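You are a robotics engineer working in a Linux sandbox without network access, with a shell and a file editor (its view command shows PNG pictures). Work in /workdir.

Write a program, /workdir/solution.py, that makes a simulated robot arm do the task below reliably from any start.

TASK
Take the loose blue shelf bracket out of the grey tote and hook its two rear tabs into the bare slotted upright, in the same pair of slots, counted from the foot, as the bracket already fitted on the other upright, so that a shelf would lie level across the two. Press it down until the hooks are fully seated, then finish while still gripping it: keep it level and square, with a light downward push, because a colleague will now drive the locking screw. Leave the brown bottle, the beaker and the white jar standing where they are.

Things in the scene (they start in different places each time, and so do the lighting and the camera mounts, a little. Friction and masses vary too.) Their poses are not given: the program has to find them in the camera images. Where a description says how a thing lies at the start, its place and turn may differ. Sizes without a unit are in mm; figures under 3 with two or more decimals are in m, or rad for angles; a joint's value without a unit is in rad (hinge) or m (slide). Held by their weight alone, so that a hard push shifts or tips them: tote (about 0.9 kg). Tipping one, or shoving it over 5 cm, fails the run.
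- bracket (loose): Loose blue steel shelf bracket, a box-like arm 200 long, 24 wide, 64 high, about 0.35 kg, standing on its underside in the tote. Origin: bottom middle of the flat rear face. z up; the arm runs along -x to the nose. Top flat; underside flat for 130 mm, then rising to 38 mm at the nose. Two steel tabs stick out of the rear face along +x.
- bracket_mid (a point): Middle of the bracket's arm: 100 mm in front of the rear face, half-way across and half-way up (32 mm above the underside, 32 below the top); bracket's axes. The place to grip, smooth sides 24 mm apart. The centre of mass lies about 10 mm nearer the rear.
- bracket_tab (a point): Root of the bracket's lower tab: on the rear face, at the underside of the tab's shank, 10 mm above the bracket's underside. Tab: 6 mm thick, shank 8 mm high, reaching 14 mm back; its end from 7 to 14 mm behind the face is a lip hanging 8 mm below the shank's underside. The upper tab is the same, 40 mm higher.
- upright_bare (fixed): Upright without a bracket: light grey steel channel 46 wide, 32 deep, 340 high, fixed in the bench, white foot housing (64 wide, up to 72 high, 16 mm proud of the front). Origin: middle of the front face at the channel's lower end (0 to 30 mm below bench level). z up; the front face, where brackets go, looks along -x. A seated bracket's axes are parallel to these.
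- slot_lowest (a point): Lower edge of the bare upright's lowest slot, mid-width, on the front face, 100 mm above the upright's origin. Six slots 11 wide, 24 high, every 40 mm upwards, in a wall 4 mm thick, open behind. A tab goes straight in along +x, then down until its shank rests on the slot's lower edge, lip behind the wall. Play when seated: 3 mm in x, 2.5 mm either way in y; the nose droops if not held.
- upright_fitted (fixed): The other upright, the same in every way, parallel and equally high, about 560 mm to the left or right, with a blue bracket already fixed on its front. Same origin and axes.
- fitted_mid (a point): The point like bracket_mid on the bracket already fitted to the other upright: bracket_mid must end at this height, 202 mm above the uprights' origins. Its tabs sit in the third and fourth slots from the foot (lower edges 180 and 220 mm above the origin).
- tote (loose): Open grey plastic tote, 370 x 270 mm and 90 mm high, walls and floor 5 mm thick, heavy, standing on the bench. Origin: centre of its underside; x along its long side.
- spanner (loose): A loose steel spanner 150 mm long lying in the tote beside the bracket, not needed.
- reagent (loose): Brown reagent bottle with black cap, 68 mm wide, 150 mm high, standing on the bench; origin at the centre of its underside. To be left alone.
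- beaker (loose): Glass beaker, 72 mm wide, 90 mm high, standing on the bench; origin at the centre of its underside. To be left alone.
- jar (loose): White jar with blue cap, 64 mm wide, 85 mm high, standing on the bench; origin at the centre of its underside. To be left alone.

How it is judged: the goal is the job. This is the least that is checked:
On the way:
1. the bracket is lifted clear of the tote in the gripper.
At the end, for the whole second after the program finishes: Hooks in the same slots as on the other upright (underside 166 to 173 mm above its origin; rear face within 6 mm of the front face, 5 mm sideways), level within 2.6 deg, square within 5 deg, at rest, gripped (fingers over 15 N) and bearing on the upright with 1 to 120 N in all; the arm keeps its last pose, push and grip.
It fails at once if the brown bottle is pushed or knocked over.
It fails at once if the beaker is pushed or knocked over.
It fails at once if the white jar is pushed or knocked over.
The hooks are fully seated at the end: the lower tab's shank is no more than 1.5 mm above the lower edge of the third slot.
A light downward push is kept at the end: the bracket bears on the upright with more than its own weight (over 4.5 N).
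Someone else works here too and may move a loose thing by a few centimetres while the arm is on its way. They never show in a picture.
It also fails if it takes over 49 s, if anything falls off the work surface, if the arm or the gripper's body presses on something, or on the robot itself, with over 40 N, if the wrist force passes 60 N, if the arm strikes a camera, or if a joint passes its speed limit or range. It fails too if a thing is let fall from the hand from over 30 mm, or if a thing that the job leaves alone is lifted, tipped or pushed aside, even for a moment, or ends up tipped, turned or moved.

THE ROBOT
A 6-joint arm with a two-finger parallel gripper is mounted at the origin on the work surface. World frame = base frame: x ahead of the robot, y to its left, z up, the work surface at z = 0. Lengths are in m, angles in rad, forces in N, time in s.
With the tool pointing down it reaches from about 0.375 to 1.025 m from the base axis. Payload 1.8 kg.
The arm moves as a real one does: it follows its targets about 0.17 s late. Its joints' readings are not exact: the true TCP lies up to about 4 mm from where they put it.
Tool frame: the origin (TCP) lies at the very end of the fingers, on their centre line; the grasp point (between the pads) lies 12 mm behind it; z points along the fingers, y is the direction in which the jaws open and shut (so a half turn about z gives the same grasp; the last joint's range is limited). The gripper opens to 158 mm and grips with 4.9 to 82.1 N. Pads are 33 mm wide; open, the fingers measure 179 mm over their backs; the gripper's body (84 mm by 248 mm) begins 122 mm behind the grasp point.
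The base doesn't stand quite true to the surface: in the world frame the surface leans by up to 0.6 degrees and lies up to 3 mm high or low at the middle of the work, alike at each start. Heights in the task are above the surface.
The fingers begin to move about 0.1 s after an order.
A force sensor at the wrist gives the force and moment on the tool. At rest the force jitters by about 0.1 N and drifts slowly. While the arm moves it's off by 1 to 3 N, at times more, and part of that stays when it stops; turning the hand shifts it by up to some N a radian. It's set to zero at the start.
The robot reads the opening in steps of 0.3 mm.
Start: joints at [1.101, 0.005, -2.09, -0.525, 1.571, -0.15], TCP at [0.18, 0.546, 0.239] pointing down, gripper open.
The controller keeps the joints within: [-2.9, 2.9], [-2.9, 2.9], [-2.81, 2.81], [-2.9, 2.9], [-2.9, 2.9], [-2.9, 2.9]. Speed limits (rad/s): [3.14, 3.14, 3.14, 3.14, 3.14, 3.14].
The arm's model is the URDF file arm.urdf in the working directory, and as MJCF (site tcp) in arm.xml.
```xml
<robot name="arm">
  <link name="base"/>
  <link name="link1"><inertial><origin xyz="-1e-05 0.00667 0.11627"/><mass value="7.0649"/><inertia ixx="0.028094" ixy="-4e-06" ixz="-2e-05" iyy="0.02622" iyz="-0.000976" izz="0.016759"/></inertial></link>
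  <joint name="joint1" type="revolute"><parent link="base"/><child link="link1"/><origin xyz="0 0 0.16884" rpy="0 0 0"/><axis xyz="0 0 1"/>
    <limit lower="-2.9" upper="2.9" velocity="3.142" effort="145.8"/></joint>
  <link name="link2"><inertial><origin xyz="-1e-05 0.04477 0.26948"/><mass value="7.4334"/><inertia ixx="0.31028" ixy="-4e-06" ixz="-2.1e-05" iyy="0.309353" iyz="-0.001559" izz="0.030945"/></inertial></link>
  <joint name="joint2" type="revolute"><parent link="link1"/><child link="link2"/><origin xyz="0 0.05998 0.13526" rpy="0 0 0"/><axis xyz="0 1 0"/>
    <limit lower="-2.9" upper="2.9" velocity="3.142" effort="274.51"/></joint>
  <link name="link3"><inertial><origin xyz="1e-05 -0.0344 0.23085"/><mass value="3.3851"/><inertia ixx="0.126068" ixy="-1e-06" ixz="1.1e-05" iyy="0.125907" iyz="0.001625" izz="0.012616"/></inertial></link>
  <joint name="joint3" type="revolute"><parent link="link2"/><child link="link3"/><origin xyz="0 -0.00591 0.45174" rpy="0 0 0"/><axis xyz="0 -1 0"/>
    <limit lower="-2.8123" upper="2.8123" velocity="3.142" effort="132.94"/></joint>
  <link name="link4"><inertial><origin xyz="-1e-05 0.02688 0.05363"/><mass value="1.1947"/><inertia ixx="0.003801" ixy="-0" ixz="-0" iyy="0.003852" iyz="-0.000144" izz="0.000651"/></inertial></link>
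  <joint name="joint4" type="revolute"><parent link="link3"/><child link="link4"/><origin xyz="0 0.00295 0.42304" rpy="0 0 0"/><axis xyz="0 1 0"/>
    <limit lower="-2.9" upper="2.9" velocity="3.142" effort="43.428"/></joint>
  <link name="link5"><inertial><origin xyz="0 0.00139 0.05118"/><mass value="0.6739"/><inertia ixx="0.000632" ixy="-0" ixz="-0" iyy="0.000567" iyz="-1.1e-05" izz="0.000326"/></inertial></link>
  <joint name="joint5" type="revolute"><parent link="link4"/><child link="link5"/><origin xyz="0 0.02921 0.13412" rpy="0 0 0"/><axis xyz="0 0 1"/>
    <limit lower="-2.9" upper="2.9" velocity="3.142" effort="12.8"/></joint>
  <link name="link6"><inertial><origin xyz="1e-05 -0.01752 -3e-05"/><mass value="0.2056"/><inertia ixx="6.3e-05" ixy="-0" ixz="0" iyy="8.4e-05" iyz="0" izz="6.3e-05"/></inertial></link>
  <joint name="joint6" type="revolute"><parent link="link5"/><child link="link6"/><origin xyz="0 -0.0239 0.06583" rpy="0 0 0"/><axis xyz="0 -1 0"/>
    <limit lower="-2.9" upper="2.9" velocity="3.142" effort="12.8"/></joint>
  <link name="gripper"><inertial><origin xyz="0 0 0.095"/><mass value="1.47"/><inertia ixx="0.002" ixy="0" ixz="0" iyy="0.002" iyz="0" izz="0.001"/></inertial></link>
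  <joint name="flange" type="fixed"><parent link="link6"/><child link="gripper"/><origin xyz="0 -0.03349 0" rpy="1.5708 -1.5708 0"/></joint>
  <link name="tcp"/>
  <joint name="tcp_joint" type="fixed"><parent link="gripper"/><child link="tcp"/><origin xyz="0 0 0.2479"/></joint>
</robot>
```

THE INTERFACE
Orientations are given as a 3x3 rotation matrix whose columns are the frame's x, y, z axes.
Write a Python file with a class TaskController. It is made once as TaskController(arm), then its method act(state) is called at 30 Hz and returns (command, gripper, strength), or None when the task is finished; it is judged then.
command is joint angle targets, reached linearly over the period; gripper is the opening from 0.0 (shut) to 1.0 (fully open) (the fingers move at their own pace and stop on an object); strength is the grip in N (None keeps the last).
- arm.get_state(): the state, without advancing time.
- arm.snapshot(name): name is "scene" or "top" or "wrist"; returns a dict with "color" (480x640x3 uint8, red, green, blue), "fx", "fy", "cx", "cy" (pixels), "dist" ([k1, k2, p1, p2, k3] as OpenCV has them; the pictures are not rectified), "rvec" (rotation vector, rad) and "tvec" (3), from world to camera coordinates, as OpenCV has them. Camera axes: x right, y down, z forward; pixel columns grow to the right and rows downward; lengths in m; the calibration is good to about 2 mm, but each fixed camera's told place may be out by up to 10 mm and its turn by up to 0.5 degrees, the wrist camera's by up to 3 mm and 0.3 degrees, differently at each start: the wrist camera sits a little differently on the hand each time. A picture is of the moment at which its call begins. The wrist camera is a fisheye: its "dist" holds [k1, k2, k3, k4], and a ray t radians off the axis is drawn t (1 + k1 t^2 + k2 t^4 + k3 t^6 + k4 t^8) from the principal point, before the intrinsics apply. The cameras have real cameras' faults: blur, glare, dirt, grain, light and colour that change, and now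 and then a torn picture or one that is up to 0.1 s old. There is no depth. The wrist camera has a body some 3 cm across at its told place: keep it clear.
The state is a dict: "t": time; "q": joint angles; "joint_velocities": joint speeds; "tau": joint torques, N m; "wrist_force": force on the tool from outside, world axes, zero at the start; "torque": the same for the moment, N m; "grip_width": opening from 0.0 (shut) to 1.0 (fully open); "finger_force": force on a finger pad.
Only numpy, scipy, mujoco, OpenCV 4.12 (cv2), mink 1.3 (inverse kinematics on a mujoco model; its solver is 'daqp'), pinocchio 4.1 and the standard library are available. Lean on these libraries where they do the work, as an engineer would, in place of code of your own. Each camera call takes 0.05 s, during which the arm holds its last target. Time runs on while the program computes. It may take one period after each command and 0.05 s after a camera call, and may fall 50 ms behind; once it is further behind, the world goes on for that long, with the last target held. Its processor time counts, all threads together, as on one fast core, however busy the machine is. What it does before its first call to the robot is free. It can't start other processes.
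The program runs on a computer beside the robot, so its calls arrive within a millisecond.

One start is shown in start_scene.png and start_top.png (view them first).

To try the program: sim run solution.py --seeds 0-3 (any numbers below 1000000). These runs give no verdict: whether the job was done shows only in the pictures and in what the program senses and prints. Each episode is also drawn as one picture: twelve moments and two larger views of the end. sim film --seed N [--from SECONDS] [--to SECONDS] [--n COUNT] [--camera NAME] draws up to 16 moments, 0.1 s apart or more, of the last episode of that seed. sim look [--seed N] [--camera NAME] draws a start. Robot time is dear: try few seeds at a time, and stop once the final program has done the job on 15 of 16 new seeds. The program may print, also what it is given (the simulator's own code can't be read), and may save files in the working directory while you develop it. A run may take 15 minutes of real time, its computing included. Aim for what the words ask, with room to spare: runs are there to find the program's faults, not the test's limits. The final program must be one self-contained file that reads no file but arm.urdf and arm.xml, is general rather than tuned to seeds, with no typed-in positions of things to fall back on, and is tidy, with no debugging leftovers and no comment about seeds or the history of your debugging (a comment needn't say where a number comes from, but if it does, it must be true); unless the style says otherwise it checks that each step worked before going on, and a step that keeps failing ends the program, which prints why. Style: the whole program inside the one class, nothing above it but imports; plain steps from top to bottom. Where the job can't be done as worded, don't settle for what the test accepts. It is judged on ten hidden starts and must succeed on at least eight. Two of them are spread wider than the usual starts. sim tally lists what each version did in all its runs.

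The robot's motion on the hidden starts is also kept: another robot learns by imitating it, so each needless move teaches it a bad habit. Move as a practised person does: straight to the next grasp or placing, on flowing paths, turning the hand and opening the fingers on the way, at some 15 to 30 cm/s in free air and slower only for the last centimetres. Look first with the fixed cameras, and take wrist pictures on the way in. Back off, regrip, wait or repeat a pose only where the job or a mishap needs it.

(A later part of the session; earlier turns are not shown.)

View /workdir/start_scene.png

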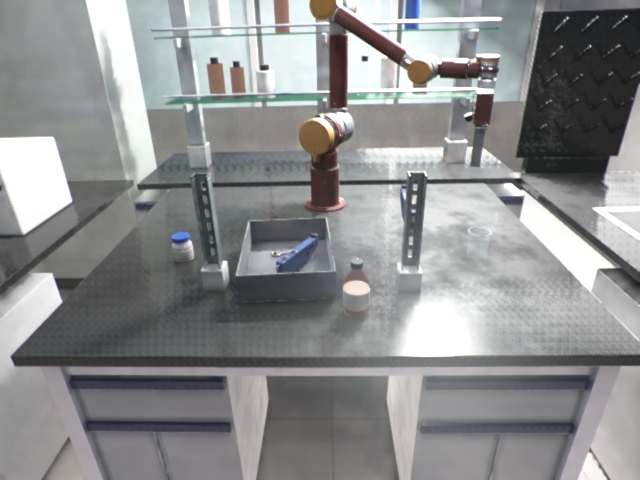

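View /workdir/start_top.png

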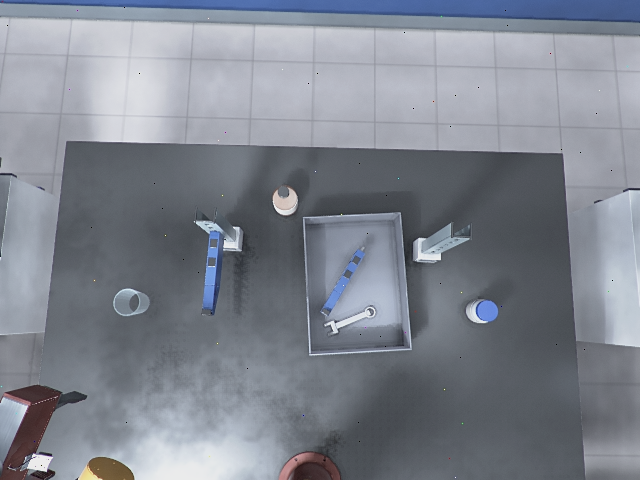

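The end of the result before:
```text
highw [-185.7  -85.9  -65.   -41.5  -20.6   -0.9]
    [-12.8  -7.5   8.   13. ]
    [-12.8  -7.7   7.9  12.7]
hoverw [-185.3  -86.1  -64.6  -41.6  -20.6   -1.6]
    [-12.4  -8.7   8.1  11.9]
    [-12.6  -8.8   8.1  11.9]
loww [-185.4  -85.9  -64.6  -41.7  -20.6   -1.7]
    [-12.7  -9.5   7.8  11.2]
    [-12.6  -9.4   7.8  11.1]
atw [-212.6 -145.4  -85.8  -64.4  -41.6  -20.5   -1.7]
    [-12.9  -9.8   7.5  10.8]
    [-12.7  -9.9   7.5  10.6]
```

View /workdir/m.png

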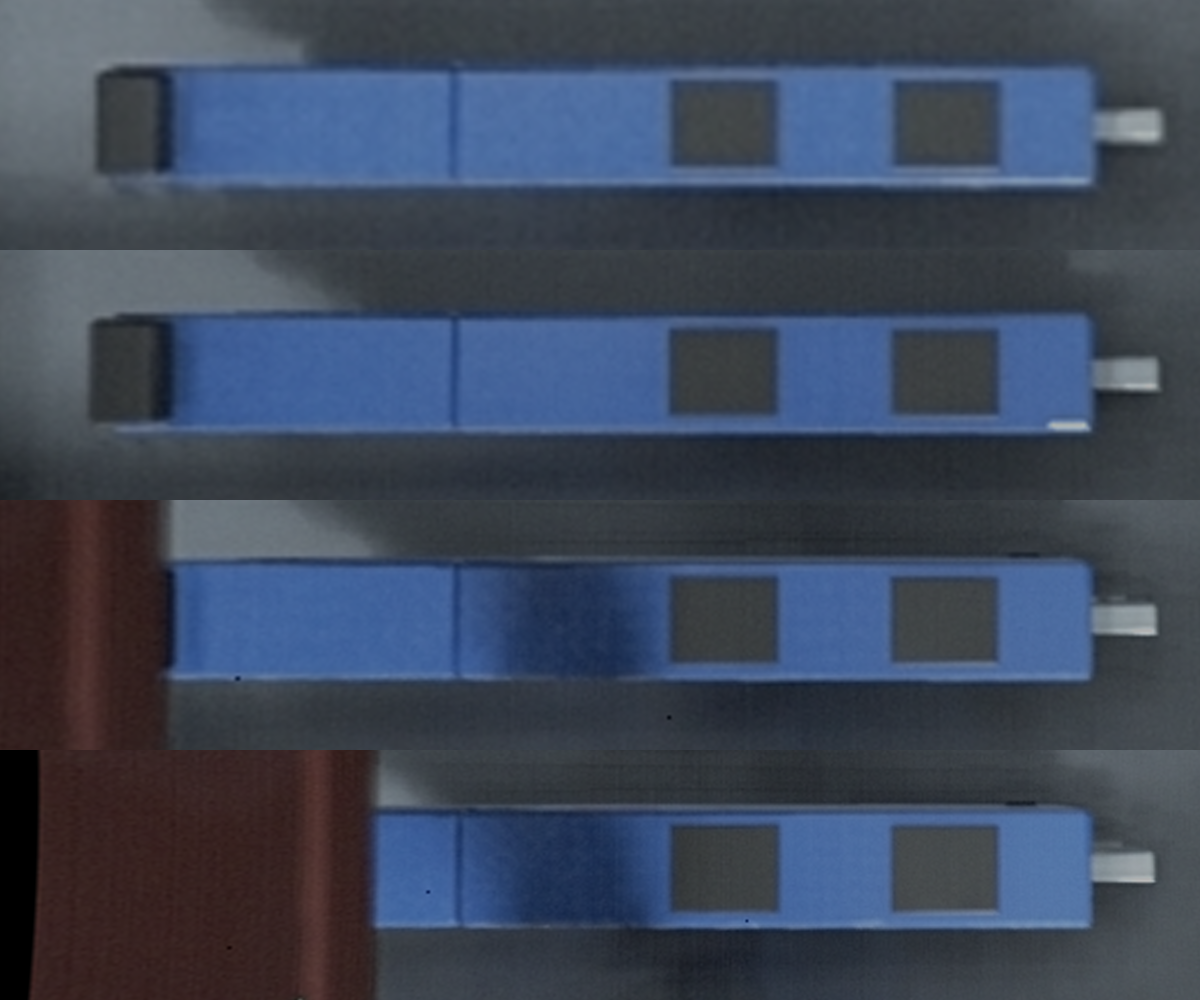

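```bash
cd /workdir; cat > solution.py <<'E'
import itertools
from collections import deque
from types import SimpleNamespace

import cv2
import mink
import mujoco
import numpy as np
from scipy.spatial.transform import Rotation


class TaskController:
    """Takes the loose bracket out of the tote and hooks it into the bare upright.

    A pose is (x, y, z, roll, pitch, yaw). The hand frame sits at the TCP, with z up the
    fingers and x towards the wrist camera, so a held bracket's axes are parallel to it.
    A box is (low corner, high corner). Steps are generators that yield once per period.
    """

    class Failure(Exception):
        """A step did not work; the message says why."""

    # The things, in m.
    TOTE_FLOOR = 0.005
    BRACKET_TOP = 0.064
    PAD_CENTRES = (-0.030, -0.075)      # the two dark pads on a bracket's top
    GRIP_TCP = (-0.098, 0.0, 0.022)     # TCP in the bracket's frame
    UPRIGHT_Z = -0.015                  # middle of the range of the uprights' origins
    UPRIGHT_SPACING = 0.560
    SEATED_Z = 0.170                    # seated bracket's underside above the upright's origin
    ENTRY_Z = 0.182                     # the same with the tabs centred in their slots
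    TAB_REACH = 0.014

    # The hand, in its own frame.
    BODY = ((-0.042, -0.124, 0.134), (0.042, 0.124, 0.240))
    FINGERS = ((-0.018, -0.055, 0.0), (0.018, 0.055, 0.134))
    CAMERA = ((0.042, -0.035, 0.210), (0.090, 0.0, 0.245))
    TOOL_TO_HAND = np.diag([1.0, -1.0, -1.0])
    FULL_OPENING = 0.158

    # The way of working.
    APPROACH_OPENING = 0.050
    GRIP_FORCE = 80.0
    PUSH_FORCE = 8.0
    TOUCH_FORCE = 4.0
    CARRY_Z = 0.200
    READY_GAP = 0.022                   # rear face to upright where the feeling begins
    FREE_SPEED = 0.28
    FEEL_SPEED = 0.014
    ACCELERATION = 0.55

    def __init__(self, arm):
        cv2.setNumThreads(1)
        self.arm = arm
        model = mujoco.MjModel.from_xml_path("arm.xml")
        self.measured = mink.Configuration(model)
        self.commanded = mink.Configuration(model)
        self.ik_task = mink.FrameTask("tcp", "site", position_cost=1.0, orientation_cost=0.5)
        self.ik_limits = [mink.ConfigurationLimit(model)]
        self.bracket_shape = self.make_shape(self.bracket_parts(0.0))
        self.bare_shape = self.make_shape(self.upright_parts())
        self.fitted_shape = self.make_shape(self.upright_parts(), self.bracket_parts(self.SEATED_Z))
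        self.bracket = None             # pose of the loose bracket in the tote
        self.held = None                # its pose in the hand, once gripped
        self.bare = self.fitted = None  # the uprights: shape, pose, covariance, sightings
        self.state = self.hand = self.target = None
        self.opening = self.FULL_OPENING
        self.period = 1 / 30
        self.forces = deque(maxlen=8)
        self.steps = self.run()

    def act(self, state):
        if self.state is not None:
            self.period = float(np.clip(state["t"] - self.state["t"], 1 / 30, 0.09))
        self.state = state
        self.forces.append(np.array(state["wrist_force"]))
        self.hand = self.hand_pose(state["q"])
        if self.target is None:
            self.target = self.hand.copy()
            self.commanded.update(np.array(state["q"]))
        try:
            next(self.steps)
        except StopIteration:
            return None
        except self.Failure as reason:
            print(f"Stopped: {reason}")
            return None
        return self.commanded.q, self.opening / self.FULL_OPENING, self.GRIP_FORCE

    # ---------------------------------------------------------------- the job

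    def run(self):
        yield from self.survey()
        yield from self.pick()
        yield from self.carry()
        yield from self.insert()
        yield from self.seat()

    def survey(self):
        """Find both brackets and both uprights with the top camera."""
        for _ in range(5):
            view = self.take_picture("top")
            bars = self.find_brackets(view, (0.6, 0.0), (0.45, 0.65), 0.005, np.radians(range(-180, 180, 6)), 2)
            if len(bars) == 2:
                layouts = [self.try_layout(view, *pair) for pair in (bars, bars[::-1])]
                support, self.bracket, self.fitted, self.bare = max(layouts, key=lambda layout: layout[0])
                if support > 0.3:
                    return
            yield
        raise self.Failure("the top camera does not show two brackets and two uprights")

    def pick(self):
        """Swing over the rack and down onto the bracket, watching it on the way, and grip it."""
        self.opening = self.APPROACH_OPENING
        height = self.SEATED_Z + self.BRACKET_TOP + 0.065
        for attempt in range(3):
            start, goal = self.target[:3], self.grasp_pose()[:3]
            corners = [(*(0.65 * start + 0.35 * goal)[:2], height), (*goal[:2], height)]
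            self.bracket_seen = -np.inf
            yield from self.travel([(c, 0.11) for c in corners if attempt == 0], self.grasp_pose, self.watch_tote)
            if self.state["t"] - self.bracket_seen < 2.0 and (yield from self.grip()):
                return
            print("No good grip on the bracket; rising to look again.")
            yield from self.move_fingers(self.APPROACH_OPENING)
            above = self.target + (0, 0, 0.16, 0, 0, 0)
            yield from self.travel([], lambda: above)
            self.watch_tote()
        raise self.Failure("the bracket could not be gripped")

    def grip(self):
        """Shut the fingers and measure how the bracket sits between them."""
        yield from self.move_fingers(0.0)
        return self.is_gripping() and any(self.measure_hold() for _ in range(3))

    def carry(self):
        """Lift the bracket out and bring it round to just in front of its slots."""
        lifted = np.r_[self.target[:2], self.CARRY_Z]
        lined_up = self.hook_pose(0.075)[:3]
        sideways = self.rotation(self.bare.pose)[:, 1]
        abreast = lined_up + sideways * (sideways @ (lifted - lined_up))
        abreast[2] = self.CARRY_Z
        routes = [[(lifted, 0.08), (lined_up, 0.045)]]
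        routes += [[(lifted, 0.08), (abreast + share * (lined_up - abreast), 0.08), (lined_up, 0.045)]
                   for share in (0.5, 0.25, 0.0)]
        ready = self.hook_pose(self.READY_GAP)

        def room(route):
            path = self.plan_path(route, ready)[0]
            return min(self.clearance(path[np.linalg.norm(path[:, :3] - ready[:3], axis=1) > 0.05][::3]), 0.025)

        yield from self.travel(max(routes, key=lambda route: round(room(route), 3)),
                               lambda: self.hook_pose(self.READY_GAP), self.watch_upright)
        if not self.is_gripping():
            raise self.Failure("the bracket was lost on the way")
        for _ in range(5):
            if self.watch_upright():
                return
            yield
        raise self.Failure("the wrist camera does not show the bare upright")

    def insert(self):
        """Feel forward until the rear face meets the upright; if the tabs hit the wall, shift and retry."""
        shifts = [(0, 0), (0, 0.005), (0, -0.005), (0.003, 0), (-0.003, 0), (0, 0.010), (0, -0.010)]
        for side, up in shifts:
            forward = self.rotation(self.bare.pose)[:, 0]
            touched = yield from self.feel(self.hook_pose(-0.006, side, up), forward)
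            gap = forward @ (self.hook_pose(0.0) - self.hand)[:3]
            if touched and gap < self.TAB_REACH / 2:
                return
            if not touched:
                raise self.Failure("the upright is not where it was seen")
            print("The tabs met the wall; backing off to try beside that spot.")
            back = self.target.copy()
            back[:3] -= 0.006 * forward
            yield from self.travel([], lambda: back)
        raise self.Failure("the tabs do not go into the slots")

    def seat(self):
        """Lower the hooks onto the slots' edges and settle on a light, steady push."""
        forward, _, up = self.rotation(self.bare.pose).T
        entry = self.hand[:3].copy()
        below = self.target.copy()
        below[:3] = entry - 0.001 * forward - 0.022 * up
        if not (yield from self.feel(below, -up, self.free_force)):
            raise self.Failure("the hooks found nothing to rest on")
        steady, deadline = 0.0, self.state["t"] + 6.0
        while steady < 0.5:
            if self.state["t"] > deadline:
                raise self.Failure("the downward push does not settle")
            error = self.PUSH_FORCE - up @ (self.forces[-1] - self.free_force)
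            steady = steady + self.period if abs(error) < 1.0 else 0.0
            self.command(self.target - np.r_[up, 0, 0, 0] * np.clip(0.0003 * error, -0.003, 0.003) * self.period)
            yield
        drop = up @ (entry - self.hand[:3])
        if drop < 0.007 or not self.is_gripping():
            raise self.Failure(f"the hooks are not seated: the bracket went down {1000 * drop:.1f} mm")
        print(f"Seated {1000 * drop:.1f} mm below the entry, pushing with {self.PUSH_FORCE - error:.1f} N.")

    # ---------------------------------------------------------------- where the hand goes

    def grasp_pose(self):
        """Hand pose on the bracket, leaning only as far as the hand's body needs to miss the rack."""
        best, best_room = None, -np.inf
        for lean in np.radians(sorted(range(-20, 21, 2), key=abs)):
            pose = self.compose(self.bracket, (*self.GRIP_TCP, lean, 0, 0))
            room = self.clearance([pose + (0, 0, rise, 0, 0, 0) for rise in (0.0, 0.04, 0.08, 0.12)])
            if room > 0.012:
                return pose
            if room > best_room:
                best, best_room = pose, room
        return best

    def hook_pose(self, gap, side=0.0, up=0.0):
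        """Hand pose that holds the tabs in line with their slots, the rear face `gap` from the upright."""
        bracket = self.compose(self.bare.pose, (-gap, side, self.ENTRY_Z + up, 0, 0, 0))
        return self.compose(bracket, self.inverse(self.held))

    def clearance(self, hand_poses):
        """Least distance from the hand, and what it holds, to the uprights and the fitted bracket."""
        rack = np.vstack([self.apply(thing.pose, thing.shape.points) for thing in (self.bare, self.fitted)])
        boxes = np.array([self.CAMERA, *self.hand_boxes()])
        points = np.vstack([(rack - pose[:3]) @ self.rotation(pose) for pose in hand_poses])
        points = points[np.abs(points[:, :2]).max(axis=1) < 0.2, None]
        outside = np.maximum(np.maximum(boxes[:, 0] - points, points - boxes[:, 1]), 0)
        return np.linalg.norm(outside, axis=2).min(initial=0.05)

    def hand_boxes(self):
        boxes = [self.BODY, self.FINGERS]
        if self.held is not None:
            boxes += list(self.bracket_shape.boxes + self.held[:3])
        return boxes

    # ---------------------------------------------------------------- moving

    def plan_path(self, corners, goal):
        """Poses from the present target to the goal round (point, radius) corners, and their distances."""
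        points = np.array([self.target[:3], *(point for point, _ in corners), goal[:3]])
        line = [points[:1]]
        u = np.linspace(0, 1, 16)[:, None]
        for i, (_, radius) in enumerate(corners, 1):
            ends = []
            for j in (i - 1, i + 1):
                leg = points[j] - points[i]
                share = 0.9 if j in (0, len(points) - 1) else 0.5
                ends.append(points[i] + leg * min(share, radius / max(np.linalg.norm(leg), 1e-9)))
            line.append((1 - u) ** 2 * ends[0] + 2 * u * (1 - u) * points[i] + u ** 2 * ends[1])
        line = np.vstack(line + [points[-1:]])
        along = np.r_[0, np.cumsum(np.linalg.norm(np.diff(line, axis=0), axis=1))]
        distances = np.linspace(0, along[-1], 120)
        positions = np.column_stack([np.interp(distances, along, axis) for axis in line.T])
        # The hand turns while it moves across, and neither in the tote nor on the last stretch.
        across = np.r_[0, np.cumsum(np.linalg.norm(np.diff(positions[:, :2], axis=0), axis=1) + 1e-9)]
        u = np.minimum(across / (0.9 * across[-1]), 1)[:, None]
        angles = self.target[3:] + u * u * (3 - 2 * u) * (goal - self.target)[3:]
        return np.hstack([positions, angles]), distances

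    def plan_speeds(self, path, distances):
        """Speed along a path: eased at the ends, in bends and over the last centimetres."""
        step = distances[1]
        tangent = np.gradient(path, step, axis=0)
        bend = np.linalg.norm(np.gradient(tangent[:, :3], step, axis=0), axis=1)
        limit = np.minimum.reduce([np.sqrt(self.ACCELERATION / (bend + 1e-6)),
                                   1.3 / (np.abs(tangent[:, 5]) + 1e-6),
                                   0.025 + 2.2 * (distances[-1] - distances)])
        limit[0] = 0.03
        reachable = limit ** 2 + 2 * self.ACCELERATION * np.abs(distances - distances[:, None])
        return np.minimum(np.sqrt(reachable.min(axis=1)), self.FREE_SPEED)

    def travel(self, corners, get_goal, watch=None):
        """Move along a rounded path, calling `watch` on the way and bending towards the goal as it changes."""
        planned = goal = get_goal()
        path, distances = self.plan_path(corners, planned)
        speeds = self.plan_speeds(path, distances)
        done, next_look, deadline = 0.0, self.state["t"] + 0.6, self.state["t"] + 12.0
        eased, shift = np.zeros(6), np.zeros(6)
        while done < distances[-1] or np.linalg.norm((self.hand - goal)[:3]) > 0.003:
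            if self.state["t"] > deadline:
                raise self.Failure("the arm does not reach its goal")
            if np.linalg.norm(self.forces[-1]) > 35.0:
                raise self.Failure("the hand ran into something")
            left = distances[-1] - done
            behind = np.linalg.norm((goal - planned - shift)[:2])
            pace = 0.2 if behind > 0.006 and left < 0.06 + 2 * behind else 1.0
            done = min(done + pace * np.interp(done, distances, speeds) * self.period, distances[-1])
            blend = 1 - np.exp(-self.period / 0.11)
            eased += blend * (goal - planned - eased)
            shift += blend * (eased - shift)
            self.command(np.array([np.interp(done, distances, axis) for axis in path.T]) + shift)
            yield
            if watch and left > 0.004 and self.state["t"] >= next_look:
                next_look = self.state["t"] + 0.27
                watch()
                goal = get_goal()

    def feel(self, end, direction, free_force=None):
        """Creep along the line that runs in `direction` to `end`; stop and return True on a touch."""
        self.free_force = np.mean(self.forces, axis=0) if free_force is None else free_force
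        along = np.r_[direction, 0, 0, 0]
        while along @ (end - self.hand) > 0.001:
            offset = end - self.target
            aside = offset - along * (along @ offset)
            lined_up = np.linalg.norm(aside[:3]) < 0.0008
            self.command(self.target + 0.3 * aside + along * self.FEEL_SPEED * self.period * lined_up)
            yield
            if direction @ (self.free_force - self.forces[-1]) > self.TOUCH_FORCE:
                self.command(self.target - along * (along @ (self.target - self.hand)))
                return True
        return False

    def move_fingers(self, opening):
        self.opening = opening
        start, widths = self.state["t"], deque(maxlen=3)
        while self.state["t"] < start + 2.0:
            yield
            widths.append(self.state["grip_width"] * self.FULL_OPENING)
            if self.state["t"] > start + 0.3 and np.ptp(widths) < 0.0002:
                if opening > 0 or self.state["finger_force"] > 0.8 * self.GRIP_FORCE:
                    return

    def is_gripping(self):
        width = self.state["grip_width"] * self.FULL_OPENING
        return abs(width - 0.024) < 0.003 and self.state["finger_force"] > 15.0

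    def command(self, pose):
        """Set the joint targets for a hand pose."""
        self.target = pose
        turn = mink.SO3.from_matrix(self.rotation(pose) @ self.TOOL_TO_HAND)
        self.ik_task.set_target(mink.SE3.from_rotation_and_translation(turn, pose[:3]))
        for _ in range(3):
            velocity = mink.solve_ik(self.commanded, [self.ik_task], 1.0, "daqp", damping=1e-6, limits=self.ik_limits)
            self.commanded.integrate_inplace(velocity, 1.0)

    def hand_pose(self, q):
        self.measured.update(np.array(q))
        tcp = self.measured.get_transform_frame_to_world("tcp", "site")
        return self.to_pose(tcp.translation(), tcp.rotation().as_matrix() @ self.TOOL_TO_HAND)

    # ---------------------------------------------------------------- looking

    def try_layout(self, view, loose, fitted):
        """Take one blue bar as the loose bracket and the other as the fitted one; see if the uprights bear it out."""
        top = fitted[:3] + (0, 0, self.BRACKET_TOP) - 0.09 * self.rotation(fitted)[:, 0]
        top_z = self.UPRIGHT_Z + self.SEATED_Z + self.BRACKET_TOP
        top = view.centre + (top - view.centre) * (top_z - view.centre[2]) / (top[2] - view.centre[2])
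        guess = self.compose((*top[:2], self.UPRIGHT_Z, 0, 0, fitted[5]), (0.09, 0, 0, 0, 0, 0))
        first = self.make_upright(self.fitted_shape, guess, 0.010, 0.04)
        support = self.sight(first, view)
        side = np.sign(self.rotation(first.pose)[:, 1] @ (loose - first.pose)[:3])
        guess = self.compose(first.pose, (0, side * self.UPRIGHT_SPACING, 0, 0, 0, 0))
        second = self.make_upright(self.bare_shape, np.r_[guess[:2], self.UPRIGHT_Z, 0, 0, guess[5]], 0.014, 0.02)
        return (support + self.sight(second, view)) / 2, loose, first, second

    def watch_tote(self):
        """Update the loose bracket, which may have been moved, and the uprights from a wrist picture."""
        view = self.take_picture("wrist")
        self.sight(self.bare, view)
        self.sight(self.fitted, view)
        middle = self.apply(self.bracket, (-0.1, 0, self.BRACKET_TOP))
        yaws = self.bracket[5] + np.radians(range(-30, 31, 5))
        for guess in self.find_brackets(view, middle[:2], (0.19, 0.19), 0.004, yaws, 1):
            spread = np.diag(np.square([0.003, 0.003, 0.004, 0.005, 0.005, 0.04]))
            fit = self.fit_shape(self.bracket_shape, view, guess, spread)
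            if fit and fit.support > 0.55:
                self.bracket = np.r_[fit.pose[:2], self.TOTE_FLOOR, 0, 0, fit.pose[5]]
                self.bracket_seen = self.state["t"]

    def watch_upright(self):
        """Update the bare upright from a wrist picture; True if it was recognised."""
        return self.sight(self.bare, self.take_picture("wrist")) > 0.4

    def measure_hold(self):
        """Find the gripped bracket's pose in the hand; True if it was recognised."""
        view = self.take_picture("wrist")
        guess = self.compose(view.hand, self.inverse((*self.GRIP_TCP, 0, 0, 0)))
        spread = np.diag(np.square([0.004, 0.004, 0.005, 0.003, 0.003, 0.008]))
        fit = self.fit_shape(self.bracket_shape, view, guess, spread)
        if fit and fit.support > 0.55:
            self.held = self.compose(self.inverse(view.hand), fit.pose)
        return self.held is not None

    def make_upright(self, shape, guess, place_sigma, yaw_sigma):
        spread = np.diag(np.square([place_sigma, place_sigma, 0.010, 0.007, 0.007, yaw_sigma]))
        return SimpleNamespace(shape=shape, pose=guess, spread=spread, guess=guess,
                               guess_information=np.linalg.inv(spread), sightings=[])

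    def sight(self, upright, view):
        """Fit an upright in a picture and merge all its sightings; returns the share of edges found.

        The arm's error changes as it moves, so sightings from far away count for less,
        and so do those that disagree with the rest, as an old or torn picture does.
        """
        fit = self.fit_shape(upright.shape, view, upright.pose, upright.spread + np.diag([9e-6] * 3 + [2e-5] * 3))
        if fit is None or fit.support <= 0.4:
            return fit.support if fit else 0.0
        upright.sightings.append(fit)
        informations = []
        for seen in upright.sightings:
            doubt = self.camera_doubt(seen, np.linalg.norm(seen.view.centre - view.centre))
            informations.append(seen.information @ np.linalg.inv(np.eye(6) + doubt @ seen.information))
        informations = np.array(informations)
        offsets = np.array([seen.pose - upright.guess for seen in upright.sightings])
        weights = np.ones(len(offsets))
        for _ in range(8):
            spread = np.linalg.inv(upright.guess_information + np.einsum("n,nij->ij", weights, informations))
            mean = spread @ np.einsum("n,nij,nj->i", weights, informations, offsets)
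            weights = 1 / (1 + np.einsum("ni,nij,nj->n", offsets - mean, informations, offsets - mean) / 12) ** 2
        upright.pose, upright.spread = upright.guess + mean, spread
        return fit.support

    @staticmethod
    def camera_doubt(seen, moved):
        """Covariance of a fitted pose from the camera's own errors, once it has moved on by `moved`."""
        view = seen.view
        place, turn = (0.0003 + 0.005 * moved, 0.001 + 0.01 * moved) if view.on_hand else (0.007, 0.006)
        errors = [np.r_[place * axis, 0, 0, 0] for axis in np.eye(3)]
        errors += [turn * np.r_[swing, axis]
                   for swing, axis in zip(np.cross(np.eye(3), seen.pose[:3] - view.centre), np.eye(3))]
        errors += [np.r_[0.012 * (seen.middle - view.centre), 0, 0, 0], np.r_[0.008 * view.velocity, 0, 0, 0]]
        return np.transpose(errors) @ np.array(errors)

    # ---------------------------------------------------------------- picture work

    def take_picture(self, name):
        state = self.arm.get_state()
        shot = self.arm.snapshot(name)
        turn = cv2.Rodrigues(np.array(shot["rvec"], float))[0]
        view = SimpleNamespace(
            image=cv2.GaussianBlur(shot["color"].astype(np.float32), (0, 0), 0.8),
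            matrix=np.array([[shot["fx"], 0, shot["cx"]], [0, shot["fy"], shot["cy"]], [0, 0, 1]]),
            dist=np.array(shot["dist"], float), turn=turn, centre=-turn.T @ np.ravel(shot["tvec"]),
            on_hand=name == "wrist", hand=self.hand_pose(state["q"]), velocity=np.zeros(3))
        if view.on_hand:
            soon = self.hand_pose(state["q"] + 0.01 * np.array(state["joint_velocities"]))
            view.velocity = (soon - view.hand)[:3] / 0.01
        return view

    @staticmethod
    def project(view, points):
        lens = cv2.fisheye if view.on_hand else cv2
        local = ((points - view.centre) @ view.turn.T).reshape(-1, 1, 3)
        pixels = lens.projectPoints(local, np.zeros(3), np.zeros(3), view.matrix, view.dist)[0]
        return pixels.reshape(*points.shape[:-1], 2)

    def find_brackets(self, view, centre, half_size, cell, yaws, count):
        """Rough poses of the best blue bars in a patch of the bench, taken as standing in the tote."""
        corner = np.r_[np.subtract(centre, half_size), self.TOTE_FLOOR + self.BRACKET_TOP]
        plane = view.turn @ np.column_stack([(cell, 0, 0), (0, cell, 0), corner - view.centre])
        lens = cv2.fisheye if view.on_hand else cv2
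        size = tuple(int(2 * half / cell) for half in half_size)
        maps = lens.initUndistortRectifyMap(view.matrix, view.dist, np.eye(3), np.linalg.inv(plane), size, cv2.CV_32FC1)
        red, _, blue = cv2.split(cv2.remap(view.image, *maps, cv2.INTER_LINEAR))
        blueness = (blue - red) / (blue + red + 80)
        blueness = np.maximum(blueness - np.median(blueness), -0.03)

        reach = int(0.11 / cell)
        x, y = np.meshgrid(*[cell * np.arange(-reach, reach + 1)] * 2)

        def inside(offset, half):
            return np.clip((half - np.abs(offset)) / cell + 0.5, 0, 1)

        scores = []
        for yaw in yaws:
            along, across = x * np.cos(yaw) + y * np.sin(yaw) - 0.092, y * np.cos(yaw) - x * np.sin(yaw)
            bar = inside(along + 0.092, 0.092) * inside(across, 0.013)
            bar -= sum(inside(along - pad, 0.011) for pad in self.PAD_CENTRES) * inside(across, 0.009)
            around = inside(along + 0.092, 0.108) * inside(across, 0.034)
            template = (bar / bar.sum() - around / around.sum()).astype(np.float32)
            scores.append(cv2.matchTemplate(blueness, template, cv2.TM_CCORR))
        scores = np.array(scores)
        best, poses = scores.max(axis=0), []
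        for _ in range(count):
            _, score, _, (column, row) = cv2.minMaxLoc(best)
            if score > 0.03:
                middle = corner[:2] + cell * np.array([column + reach, row + reach])
                yaw = yaws[scores[:, row, column].argmax()]
                poses.append(self.compose((*middle, self.TOTE_FLOOR, 0, 0, yaw), (0.092, 0, 0, 0, 0, 0)))
                cv2.circle(best, (column, row), reach, 0.0, -1)
        return poses

    def visible(self, shape, view, pose):
        """Which of a shape's edge pieces the camera can see."""
        world = self.apply(pose, shape.points)
        pixels = self.project(view, world)
        seen = np.all((pixels > 6) & (pixels < np.array(view.image.shape[1::-1]) - 7), axis=1)
        seen &= (world - view.centre) @ view.turn[2] > 0.05
        blockers = [(pose, shape.boxes + np.array([[0.0003], [-0.0003]]))]
        if view.on_hand:
            boxes = [self.BODY] if shape is self.bracket_shape else self.hand_boxes()
            blockers.append((view.hand, np.array(boxes) + np.array([[-0.002], [0.002]])))
        for frame, boxes in blockers:
            turn = self.rotation(frame)
            rays = ((world[seen] - view.centre) @ turn)[:, None] + 1e-12
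            low, high = (boxes - (view.centre - frame[:3]) @ turn).transpose(1, 0, 2)
            enter = np.minimum(low / rays, high / rays).max(axis=2)
            leave = np.maximum(low / rays, high / rays).min(axis=2)
            seen[seen] = ~np.any((enter < leave) & (enter < 1) & (leave > 0), axis=1)
        return seen

    def draw_pieces(self, shape, view, pose, seen):
        """The edge pieces' pixels, extents and normals, and how the pixels change with the pose."""
        world = self.apply(pose, shape.points[seen])
        pixels = self.project(view, world[:, None] + 1e-5 * np.vstack([np.zeros(3), np.eye(3)]))
        slope = (pixels[:, 1:] - pixels[:, :1]).transpose(0, 2, 1) / 1e-5
        extents = np.einsum("nij,nj->ni", slope, shape.extents[seen] @ self.rotation(pose).T)
        normals = extents[:, ::-1] * (1, -1) / (np.linalg.norm(extents, axis=1, keepdims=True) + 1e-9)
        axes = Rotation.from_euler("z", pose[5]).as_matrix().T
        swing = np.cross(axes, (world - pose[:3])[:, None]).transpose(0, 2, 1)
        return pixels[:, 0], extents, normals, np.concatenate([slope, slope @ swing], axis=2)

    @staticmethod
    def contrast(view, pixels, extents, normals, offsets):
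        """Colour change across each edge piece, averaged along it, at offsets from where it is expected."""
        steps = np.r_[offsets[0] - 0.5, offsets, offsets[-1] + 0.5]
        spots = (pixels[:, None, None] + np.linspace(-0.4, 0.4, 5)[:, None, None] * extents[:, None, None]
                 + steps[:, None] * normals[:, None, None]).astype(np.float32)
        colours = cv2.remap(view.image, spots.reshape(-1, len(steps), 2), None, cv2.INTER_LINEAR,
                            borderMode=cv2.BORDER_REPLICATE).reshape(len(pixels), 5, len(steps), 3).mean(axis=1)
        return np.linalg.norm(colours[:, 2:] - colours[:, :-2], axis=2)

    def search_shape(self, shape, view, pose, spread, seen):
        """Slide the shape over the picture, as far as `spread` allows, to where most edges lie under it."""
        pixels, extents, normals, slopes = self.draw_pieces(shape, view, pose, seen)
        root = np.linalg.cholesky(spread)
        _, sizes, ways = np.linalg.svd(slopes.reshape(-1, 6) @ root, full_matrices=False)
        counts = np.clip(2 * sizes[:2] / np.sqrt(len(pixels)), 2, 20).astype(int)
        grid = np.array(list(itertools.product(*(np.linspace(-3, 3, 2 * n + 1) for n in counts))))
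        ways = ways[:2] @ root.T
        spots = (pixels.ravel() + grid @ (ways @ slopes.reshape(-1, 6).T)).reshape(len(grid), -1, 2).astype(np.float32)
        mix = (-1.0, 0.0, 1.0) if shape is self.bracket_shape else (0.6, 0.3, 0.1)
        plane = cv2.transform(view.image, np.array([mix]))
        change = np.abs(sum(cv2.remap(cv2.Sobel(plane, -1, 1 - i, i, scale=0.125), spots, None, cv2.INTER_LINEAR)
                            * normals[:, i] for i in range(2)))
        weights = np.minimum(np.linalg.norm(extents, axis=1), 8)
        scores = (change / (change + 5)) @ weights / weights.sum() - 0.003 * np.sum(grid ** 2, axis=1)
        return pose + grid[scores.argmax()] @ ways

    def fit_shape(self, shape, view, guess, spread):
        """Fit a shape's edges to a picture, from a guess and its covariance; None if it is out of sight."""
        late = np.r_[0.04 * view.velocity, 0, 0, 0]
        spread = spread + np.outer(late, late)
        seen = self.visible(shape, view, guess)
        if seen.sum() < 20:
            return None
        pose = self.search_shape(shape, view, guess, spread, seen)
        seen = self.visible(shape, view, pose)
        if seen.sum() < 20:
            return None
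        prior = np.linalg.inv(spread)
        for window in (5.0, 3.5, 2.5, 2.0, 2.0) if view.on_hand else (3.0, 2.0, 1.5, 1.5):
            pixels, extents, normals, slopes = self.draw_pieces(shape, view, pose, seen)
            offsets = np.arange(-window - 0.5, window + 0.6, 0.5)
            contrast = self.contrast(view, pixels, extents, normals, offsets)
            before, at, after = contrast[:, :-2], contrast[:, 1:-1], contrast[:, 2:]
            peaks = at * ((at > before) & (at >= after))
            best = np.arange(len(at)), np.argmax(peaks / (1 + (2 * offsets[1:-1] / window) ** 2), axis=1)
            curve = np.maximum((2 * at - before - after)[best], 1e-6)
            misses = offsets[1:-1][best[1]] + np.clip(0.25 * (after - before)[best] / curve, -0.25, 0.25)
            lengths = np.minimum(np.linalg.norm(extents, axis=1) / 8, 1)
            weights = lengths * peaks[best] ** 2 / (peaks[best] ** 2 + 16) / (1 + (2.5 * misses / window) ** 2)
            rows = np.einsum("ni,nij->nj", normals, slopes)
            information = 2 * rows.T @ (weights[:, None] * rows)
            pull = 2 * rows.T @ (weights * misses)
            pose = pose + np.linalg.solve(information + prior, pull + prior @ (guess - pose))
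        return SimpleNamespace(pose=pose, information=information, support=weights.sum() / lengths.sum(), view=view,
                               middle=self.apply(pose, shape.points[seen].mean(axis=0)))

    # ---------------------------------------------------------------- shapes

    def bracket_parts(self, z):
        """Edge lines and solid boxes of a bracket whose underside is at height z."""
        top = z + self.BRACKET_TOP
        lines = [[(-0.184, -0.012, top), (0, -0.012, top), (0, 0.012, top), (-0.184, 0.012, top)]]
        lines += [[(0, y, top), (0, y, z), (-0.13, y, z), (-0.2, y, z + 0.038)] for y in (-0.012, 0.012)]
        lines += [self.loop((pad - 0.011, pad + 0.011), 0.009, top) for pad in self.PAD_CENTRES]
        boxes = [((-0.13, -0.012, z), (0, 0.012, top)), ((-0.2, -0.012, z + 0.03), (-0.12, 0.012, top)),
                 ((0, -0.003, z + 0.002), (self.TAB_REACH, 0.003, z + 0.058))]
        return lines, boxes

    def upright_parts(self):
        """Edge lines and solid boxes of an upright with its foot housing."""
        foot, channel = self.loop((-0.016, 0.044), 0.032, 0.072), self.loop((0, 0.032), 0.023, 0.340)
        lines = [foot, channel[:4], [(0, -0.023, 0.072), (0, 0.023, 0.072)]]
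        lines += [[corner, (*corner[:2], 0.032)] for corner in foot[:4]]
        lines += [[corner, (*corner[:2], 0.072)] for corner in channel[:4]]
        for z in 0.100 + 0.040 * np.arange(6):
            lines.append([(0, -0.0055, z), (0, -0.0055, z + 0.024), (0, 0.0055, z + 0.024), (0, 0.0055, z)])
        return lines, [((-0.016, -0.032, 0), (0.044, 0.032, 0.072)), ((0, -0.023, 0), (0.032, 0.023, 0.340))]

    @staticmethod
    def loop(xs, half_width, z):
        """A level rectangle as a closed line that starts and ends at its +x side."""
        return [(xs[i], sign * half_width, z) for i, sign in ((1, -1), (0, -1), (0, 1), (1, 1), (1, -1))]

    @staticmethod
    def make_shape(*parts):
        """Cut the parts' lines into edge pieces about 8 mm long."""
        points, extents = [], []
        for line in itertools.chain(*(lines for lines, _ in parts)):
            for a, b in itertools.pairwise(np.array(line, float)):
                count = max(1, round(np.linalg.norm(b - a) / 0.008))
                points += [a + (b - a) * (i + 0.5) / count for i in range(count)]
                extents += [(b - a) / count] * count
        boxes = np.array([box for _, boxes in parts for box in boxes], float)
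        return SimpleNamespace(points=np.array(points), extents=np.array(extents), boxes=boxes)

    # ---------------------------------------------------------------- poses

    @staticmethod
    def rotation(pose):
        return Rotation.from_euler("xyz", pose[3:]).as_matrix()

    @staticmethod
    def to_pose(position, rotation):
        return np.r_[position, Rotation.from_matrix(rotation).as_euler("xyz")]

    def apply(self, pose, points):
        return np.asarray(points) @ self.rotation(pose).T + pose[:3]

    def compose(self, outer, inner):
        return self.to_pose(self.apply(outer, inner[:3]), self.rotation(outer) @ self.rotation(inner))

    def inverse(self, pose):
        back = self.rotation(pose).T
        return self.to_pose(-back @ pose[:3], back)
E
cat > off.py <<'E'
import pickle,numpy as np,cv2,time
from solution import TaskController as T
np.set_printoptions(precision=1,suppress=True,linewidth=170)
class Arm:
    def get_state(s): return s.p['st']
    def snapshot(s,n): return s.p
def mk():
    a=Arm();c=T(a);c.state={'t':0};return a,c
def draw(c,img,view,shape,pose,k,col=(255,0,0)):
    s=c.visible(shape,view,pose)
    if not s.any(): return
    p,e,n,_=c.draw_pieces(shape,view,pose,s)
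    for a,b in zip(p-.3*e,p+.3*e): cv2.line(img,tuple((((a+.5)*k-.5)*16).astype(int)),tuple((((b+.5)*k-.5)*16).astype(int)),col,1,cv2.LINE_AA,4)
def big(p,k): return cv2.resize(p['color'],None,fx=k,fy=k,interpolation=cv2.INTER_CUBIC)
def mm(p): return np.r_[p[:3]*1e3,np.degrees(p[3:])]
def tile(I,n,f='m.png'):
    I=I+[I[0]*0]*(-len(I)%n);cv2.imwrite(f,np.vstack([np.hstack(I[i:i+n]) for i in range(0,len(I),n)])[...,::-1])
E
cat > t_top.py <<'E'
from off import *
d=pickle.load(open('data/f0.pkl','rb'));I=[]
for s in range(8,48):
    a,c=mk();a.p=dict(d['top'],st=d['st'],color=cv2.imread(f'looks/top_{s}.png')[...,::-1].copy())
    o=c.try_layout;S=[]
    def tl(*x): r=o(*x);S.append(round(r[0],2));return r
    c.try_layout=tl
    t=time.time();im=big(a.p,1)
    try:
        list(c.survey());t=time.time()-t;v=c.take_picture('top')
        print(s,np.array(S)*100,'%.2f'%t,mm(c.compose(c.inverse(c.fitted.pose),c.bare.pose)),mm(c.grasp_pose()))
        draw(c,im,v,c.bracket_shape,c.bracket,1);draw(c,im,v,c.bare_shape,c.bare.pose,1,(0,255,0));draw(c,im,v,c.fitted_shape,c.fitted.pose,1,(255,255,0))
    except T.Failure: print(s,'fail',S)
    I.append(im[160:410,130:510])
tile(I,5)
E
python3 t_top.py
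```

View /workdir/m.png

```text
8 [62. 21.] 0.08 [ -4.6 555.2  -2.6  -0.1   0.1   0.1] [464.3 103.1  27.    0.    0.   18. ]
9 [34. 62.] 0.07 [  -1.9 -552.5   -1.5   -0.1   -0.     0.1] [604.8 -87.   27.    0.    0.  -30. ]
10 [60. 23.] 0.07 [ -8.8 553.7  -4.5  -0.1  -0.    0.1] [509.3  41.9  27.    0.    0.  -18. ]
11 [31. 34.] 0.08 [   0.  -560.    -3.1    0.2   -0.    -0. ] [ 309. -380.   27.    0.    0.    0.]
12 [62. 28.] 0.07 [  -5.6 -551.9    3.3   -0.1   -0.1    0.1] [579.1  46.2  27.    0.    0.  -12. ]
13 [61. 38.] 0.07 [  -2.8 -553.5   -1.5   -0.     0.    -0.1] [529.1  26.2  27.    0.    0.  -12. ]
14 [24. 60.] 0.07 [  -7.3 -560.6   -2.     0.2   -0.1    0.1] [594.3 116.9  27.    6.    0.  -18. ]
15 [64. 22.] 0.07 [ -6.3 552.7   2.6  -0.   -0.1   0. ] [504.  -59.4  27.    0.    0.   -6. ]
16 [63. 38.] 0.07 [  -0.3 -546.7   -3.5   -0.1    0.2    0.1] [534.  -24.4  27.    0.    0.   -6. ]
17 [59. 20.] 0.06 [ -7.3 559.1   0.2  -0.2   0.    0. ] [504.8 -57.   27.    0.    0.  -30. ]
18 [22. 54.] 0.07 [  -6.  -549.6   -3.9    0.1    0.     0. ] [ 554.5 -102.4   27.     0.     0.    24. ]
19 [63. 21.] 0.08 [  -5.3 -548.3    0.    -0.3    0.1    0.1] [609.  25.  27.   0.   0.   0.]
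20 [58. 27.] 0.07 [  -5.9 -549.2    4.7   -0.1   -0.    -0.1] [509.1 -53.8  27.    0.    0.  -12. ]
21 [45. 20.] 0.07 [ 19.1 554.2  -2.1  -0.    0.2  -0. ] [484.  -39.4  27.    0.    0.   -6. ]
22 [22. 57.] 0.08 [  -7.1 -556.3   -2.7    0.1    0.1   -0.1] [609.    0.6  27.    0.    0.   -6. ]
23 [57. 20.] 0.08 [-10.3 550.2  -4.2  -0.2  -0.2   0. ] [589.8  33.   27.    0.    0.  -30. ]
24 [68. 23.] 0.08 [  -6.1 -559.     1.9    0.2   -0.    -0.1] [554.1 -18.8  27.    0.    0.  -12. ]
25 [37. 36.] 0.07 [   0. -560.    0.    0.    0.    0.] [609. -40.  27.   0.   0.   0.]
26 [58. 20.] 0.08 [ -6.3 549.7  -2.3  -0.1   0.1   0.1] [494.  -50.6  27.    0.    0.    6. ]
27 [59. 23.] 0.08 [  -4.7 -548.8    0.1    0.     0.1   -0.1] [484.1   1.2  27.    0.    0.  -12. ]
28 [16. 59.] 0.08 [  0.8 548.1   0.1   0.3  -0.1  -0.1] [474.3  98.1  27.    0.    0.   18. ]
29 [60. 19.] 0.07 [-11.2 558.3   4.    0.   -0.2   0.1] [514. -75.  27.   0.   0.   0.]
30 [59. 20.] 0.07 [ 12.  545.8  -4.2  -0.   -0.2  -0. ] [424.8 -82.   27.    0.    0.  -30. ]
31 [58. 41.] 0.07 [ -11.9 -553.     1.7   -0.1   -0.2   -0.1] [429.1 103.8  27.    0.    0.   12. ]
32 [63. 18.] 0.07 [  -6.6 -559.3   -2.     0.1    0.    -0.1] [569.  75.  27.   0.   0.   0.]
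33 fail [np.float64(0.17), np.float64(0.2), np.float64(0.17), np.float64(0.2), np.float64(0.17), np.float64(0.2), np.float64(0.17), np.float64(0.2), np.float64(0.17), np.float64(0.2)]
34 [66. 21.] 0.06 [ -2.6 547.3  -1.9   0.2  -0.   -0.1] [474.1 -43.8  27.    0.    0.  -12. ]
35 [18. 72.] 0.06 [   1.6 -562.8   -3.8    0.2    0.1   -0. ] [444.3 -83.1  27.    0.    0.  -18. ]
36 [62. 24.] 0.06 [ -7.2 565.1  -3.   -0.1  -0.1   0.2] [560.5  86.   27.    0.    0.   42. ]
37 [26. 60.] 0.06 [  -7.1 -552.1   -0.8   -0.3   -0.1   -0.1] [470.1 -91.5  27.    0.    0.  -36. ]
38 fail [np.float64(0.16), np.float64(0.28), np.float64(0.16), np.float64(0.28), np.float64(0.16), np.float64(0.28), np.float64(0.16), np.float64(0.28), np.float64(0.16), np.float64(0.28)]
39 [63. 18.] 0.07 [  -7.2 -548.3    2.1   -0.2   -0.     0. ] [444.  120.6  27.    0.    0.   -6. ]
40 [18. 61.] 0.06 [  -4.  -557.2   -2.5   -0.     0.2   -0. ] [ 444.8 -137.    27.     0.     0.   -30. ]
41 [77. 22.] 0.07 [ -2.7 555.9   0.5  -0.1  -0.    0. ] [510.5  56.   27.    0.    0.   42. ]
42 fail [np.float64(0.17), np.float64(0.19), np.float64(0.17), np.float64(0.19), np.float64(0.17), np.float64(0.19), np.float64(0.17), np.float64(0.19), np.float64(0.17), np.float64(0.19)]
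43 fail [np.float64(0.21), np.float64(0.24), np.float64(0.21), np.float64(0.24), np.float64(0.21), np.float64(0.24), np.float64(0.21), np.float64(0.24), np.float64(0.21), np.float64(0.24)]
44 [67. 17.] 0.06 [ -6.  554.    0.9  -0.   -0.    0.1] [489. -70.  27.   0.   0.   0.]
45 [24. 31.] 0.06 [  -0.  -560.    -0.9   -0.     0.    -0. ] [609. -70.  27.   0.   0.   0.]
46 [60. 22.] 0.07 [ -9.8 553.5  -1.   -0.2   0.2   0.1] [514.   15.6  27.    0.    0.   -6. ]
47 [63. 18.] 0.07 [ -8.1 559.7   1.8  -0.1  -0.2  -0. ] [544.   40.6  27.    0.    0.   -6. ]
```

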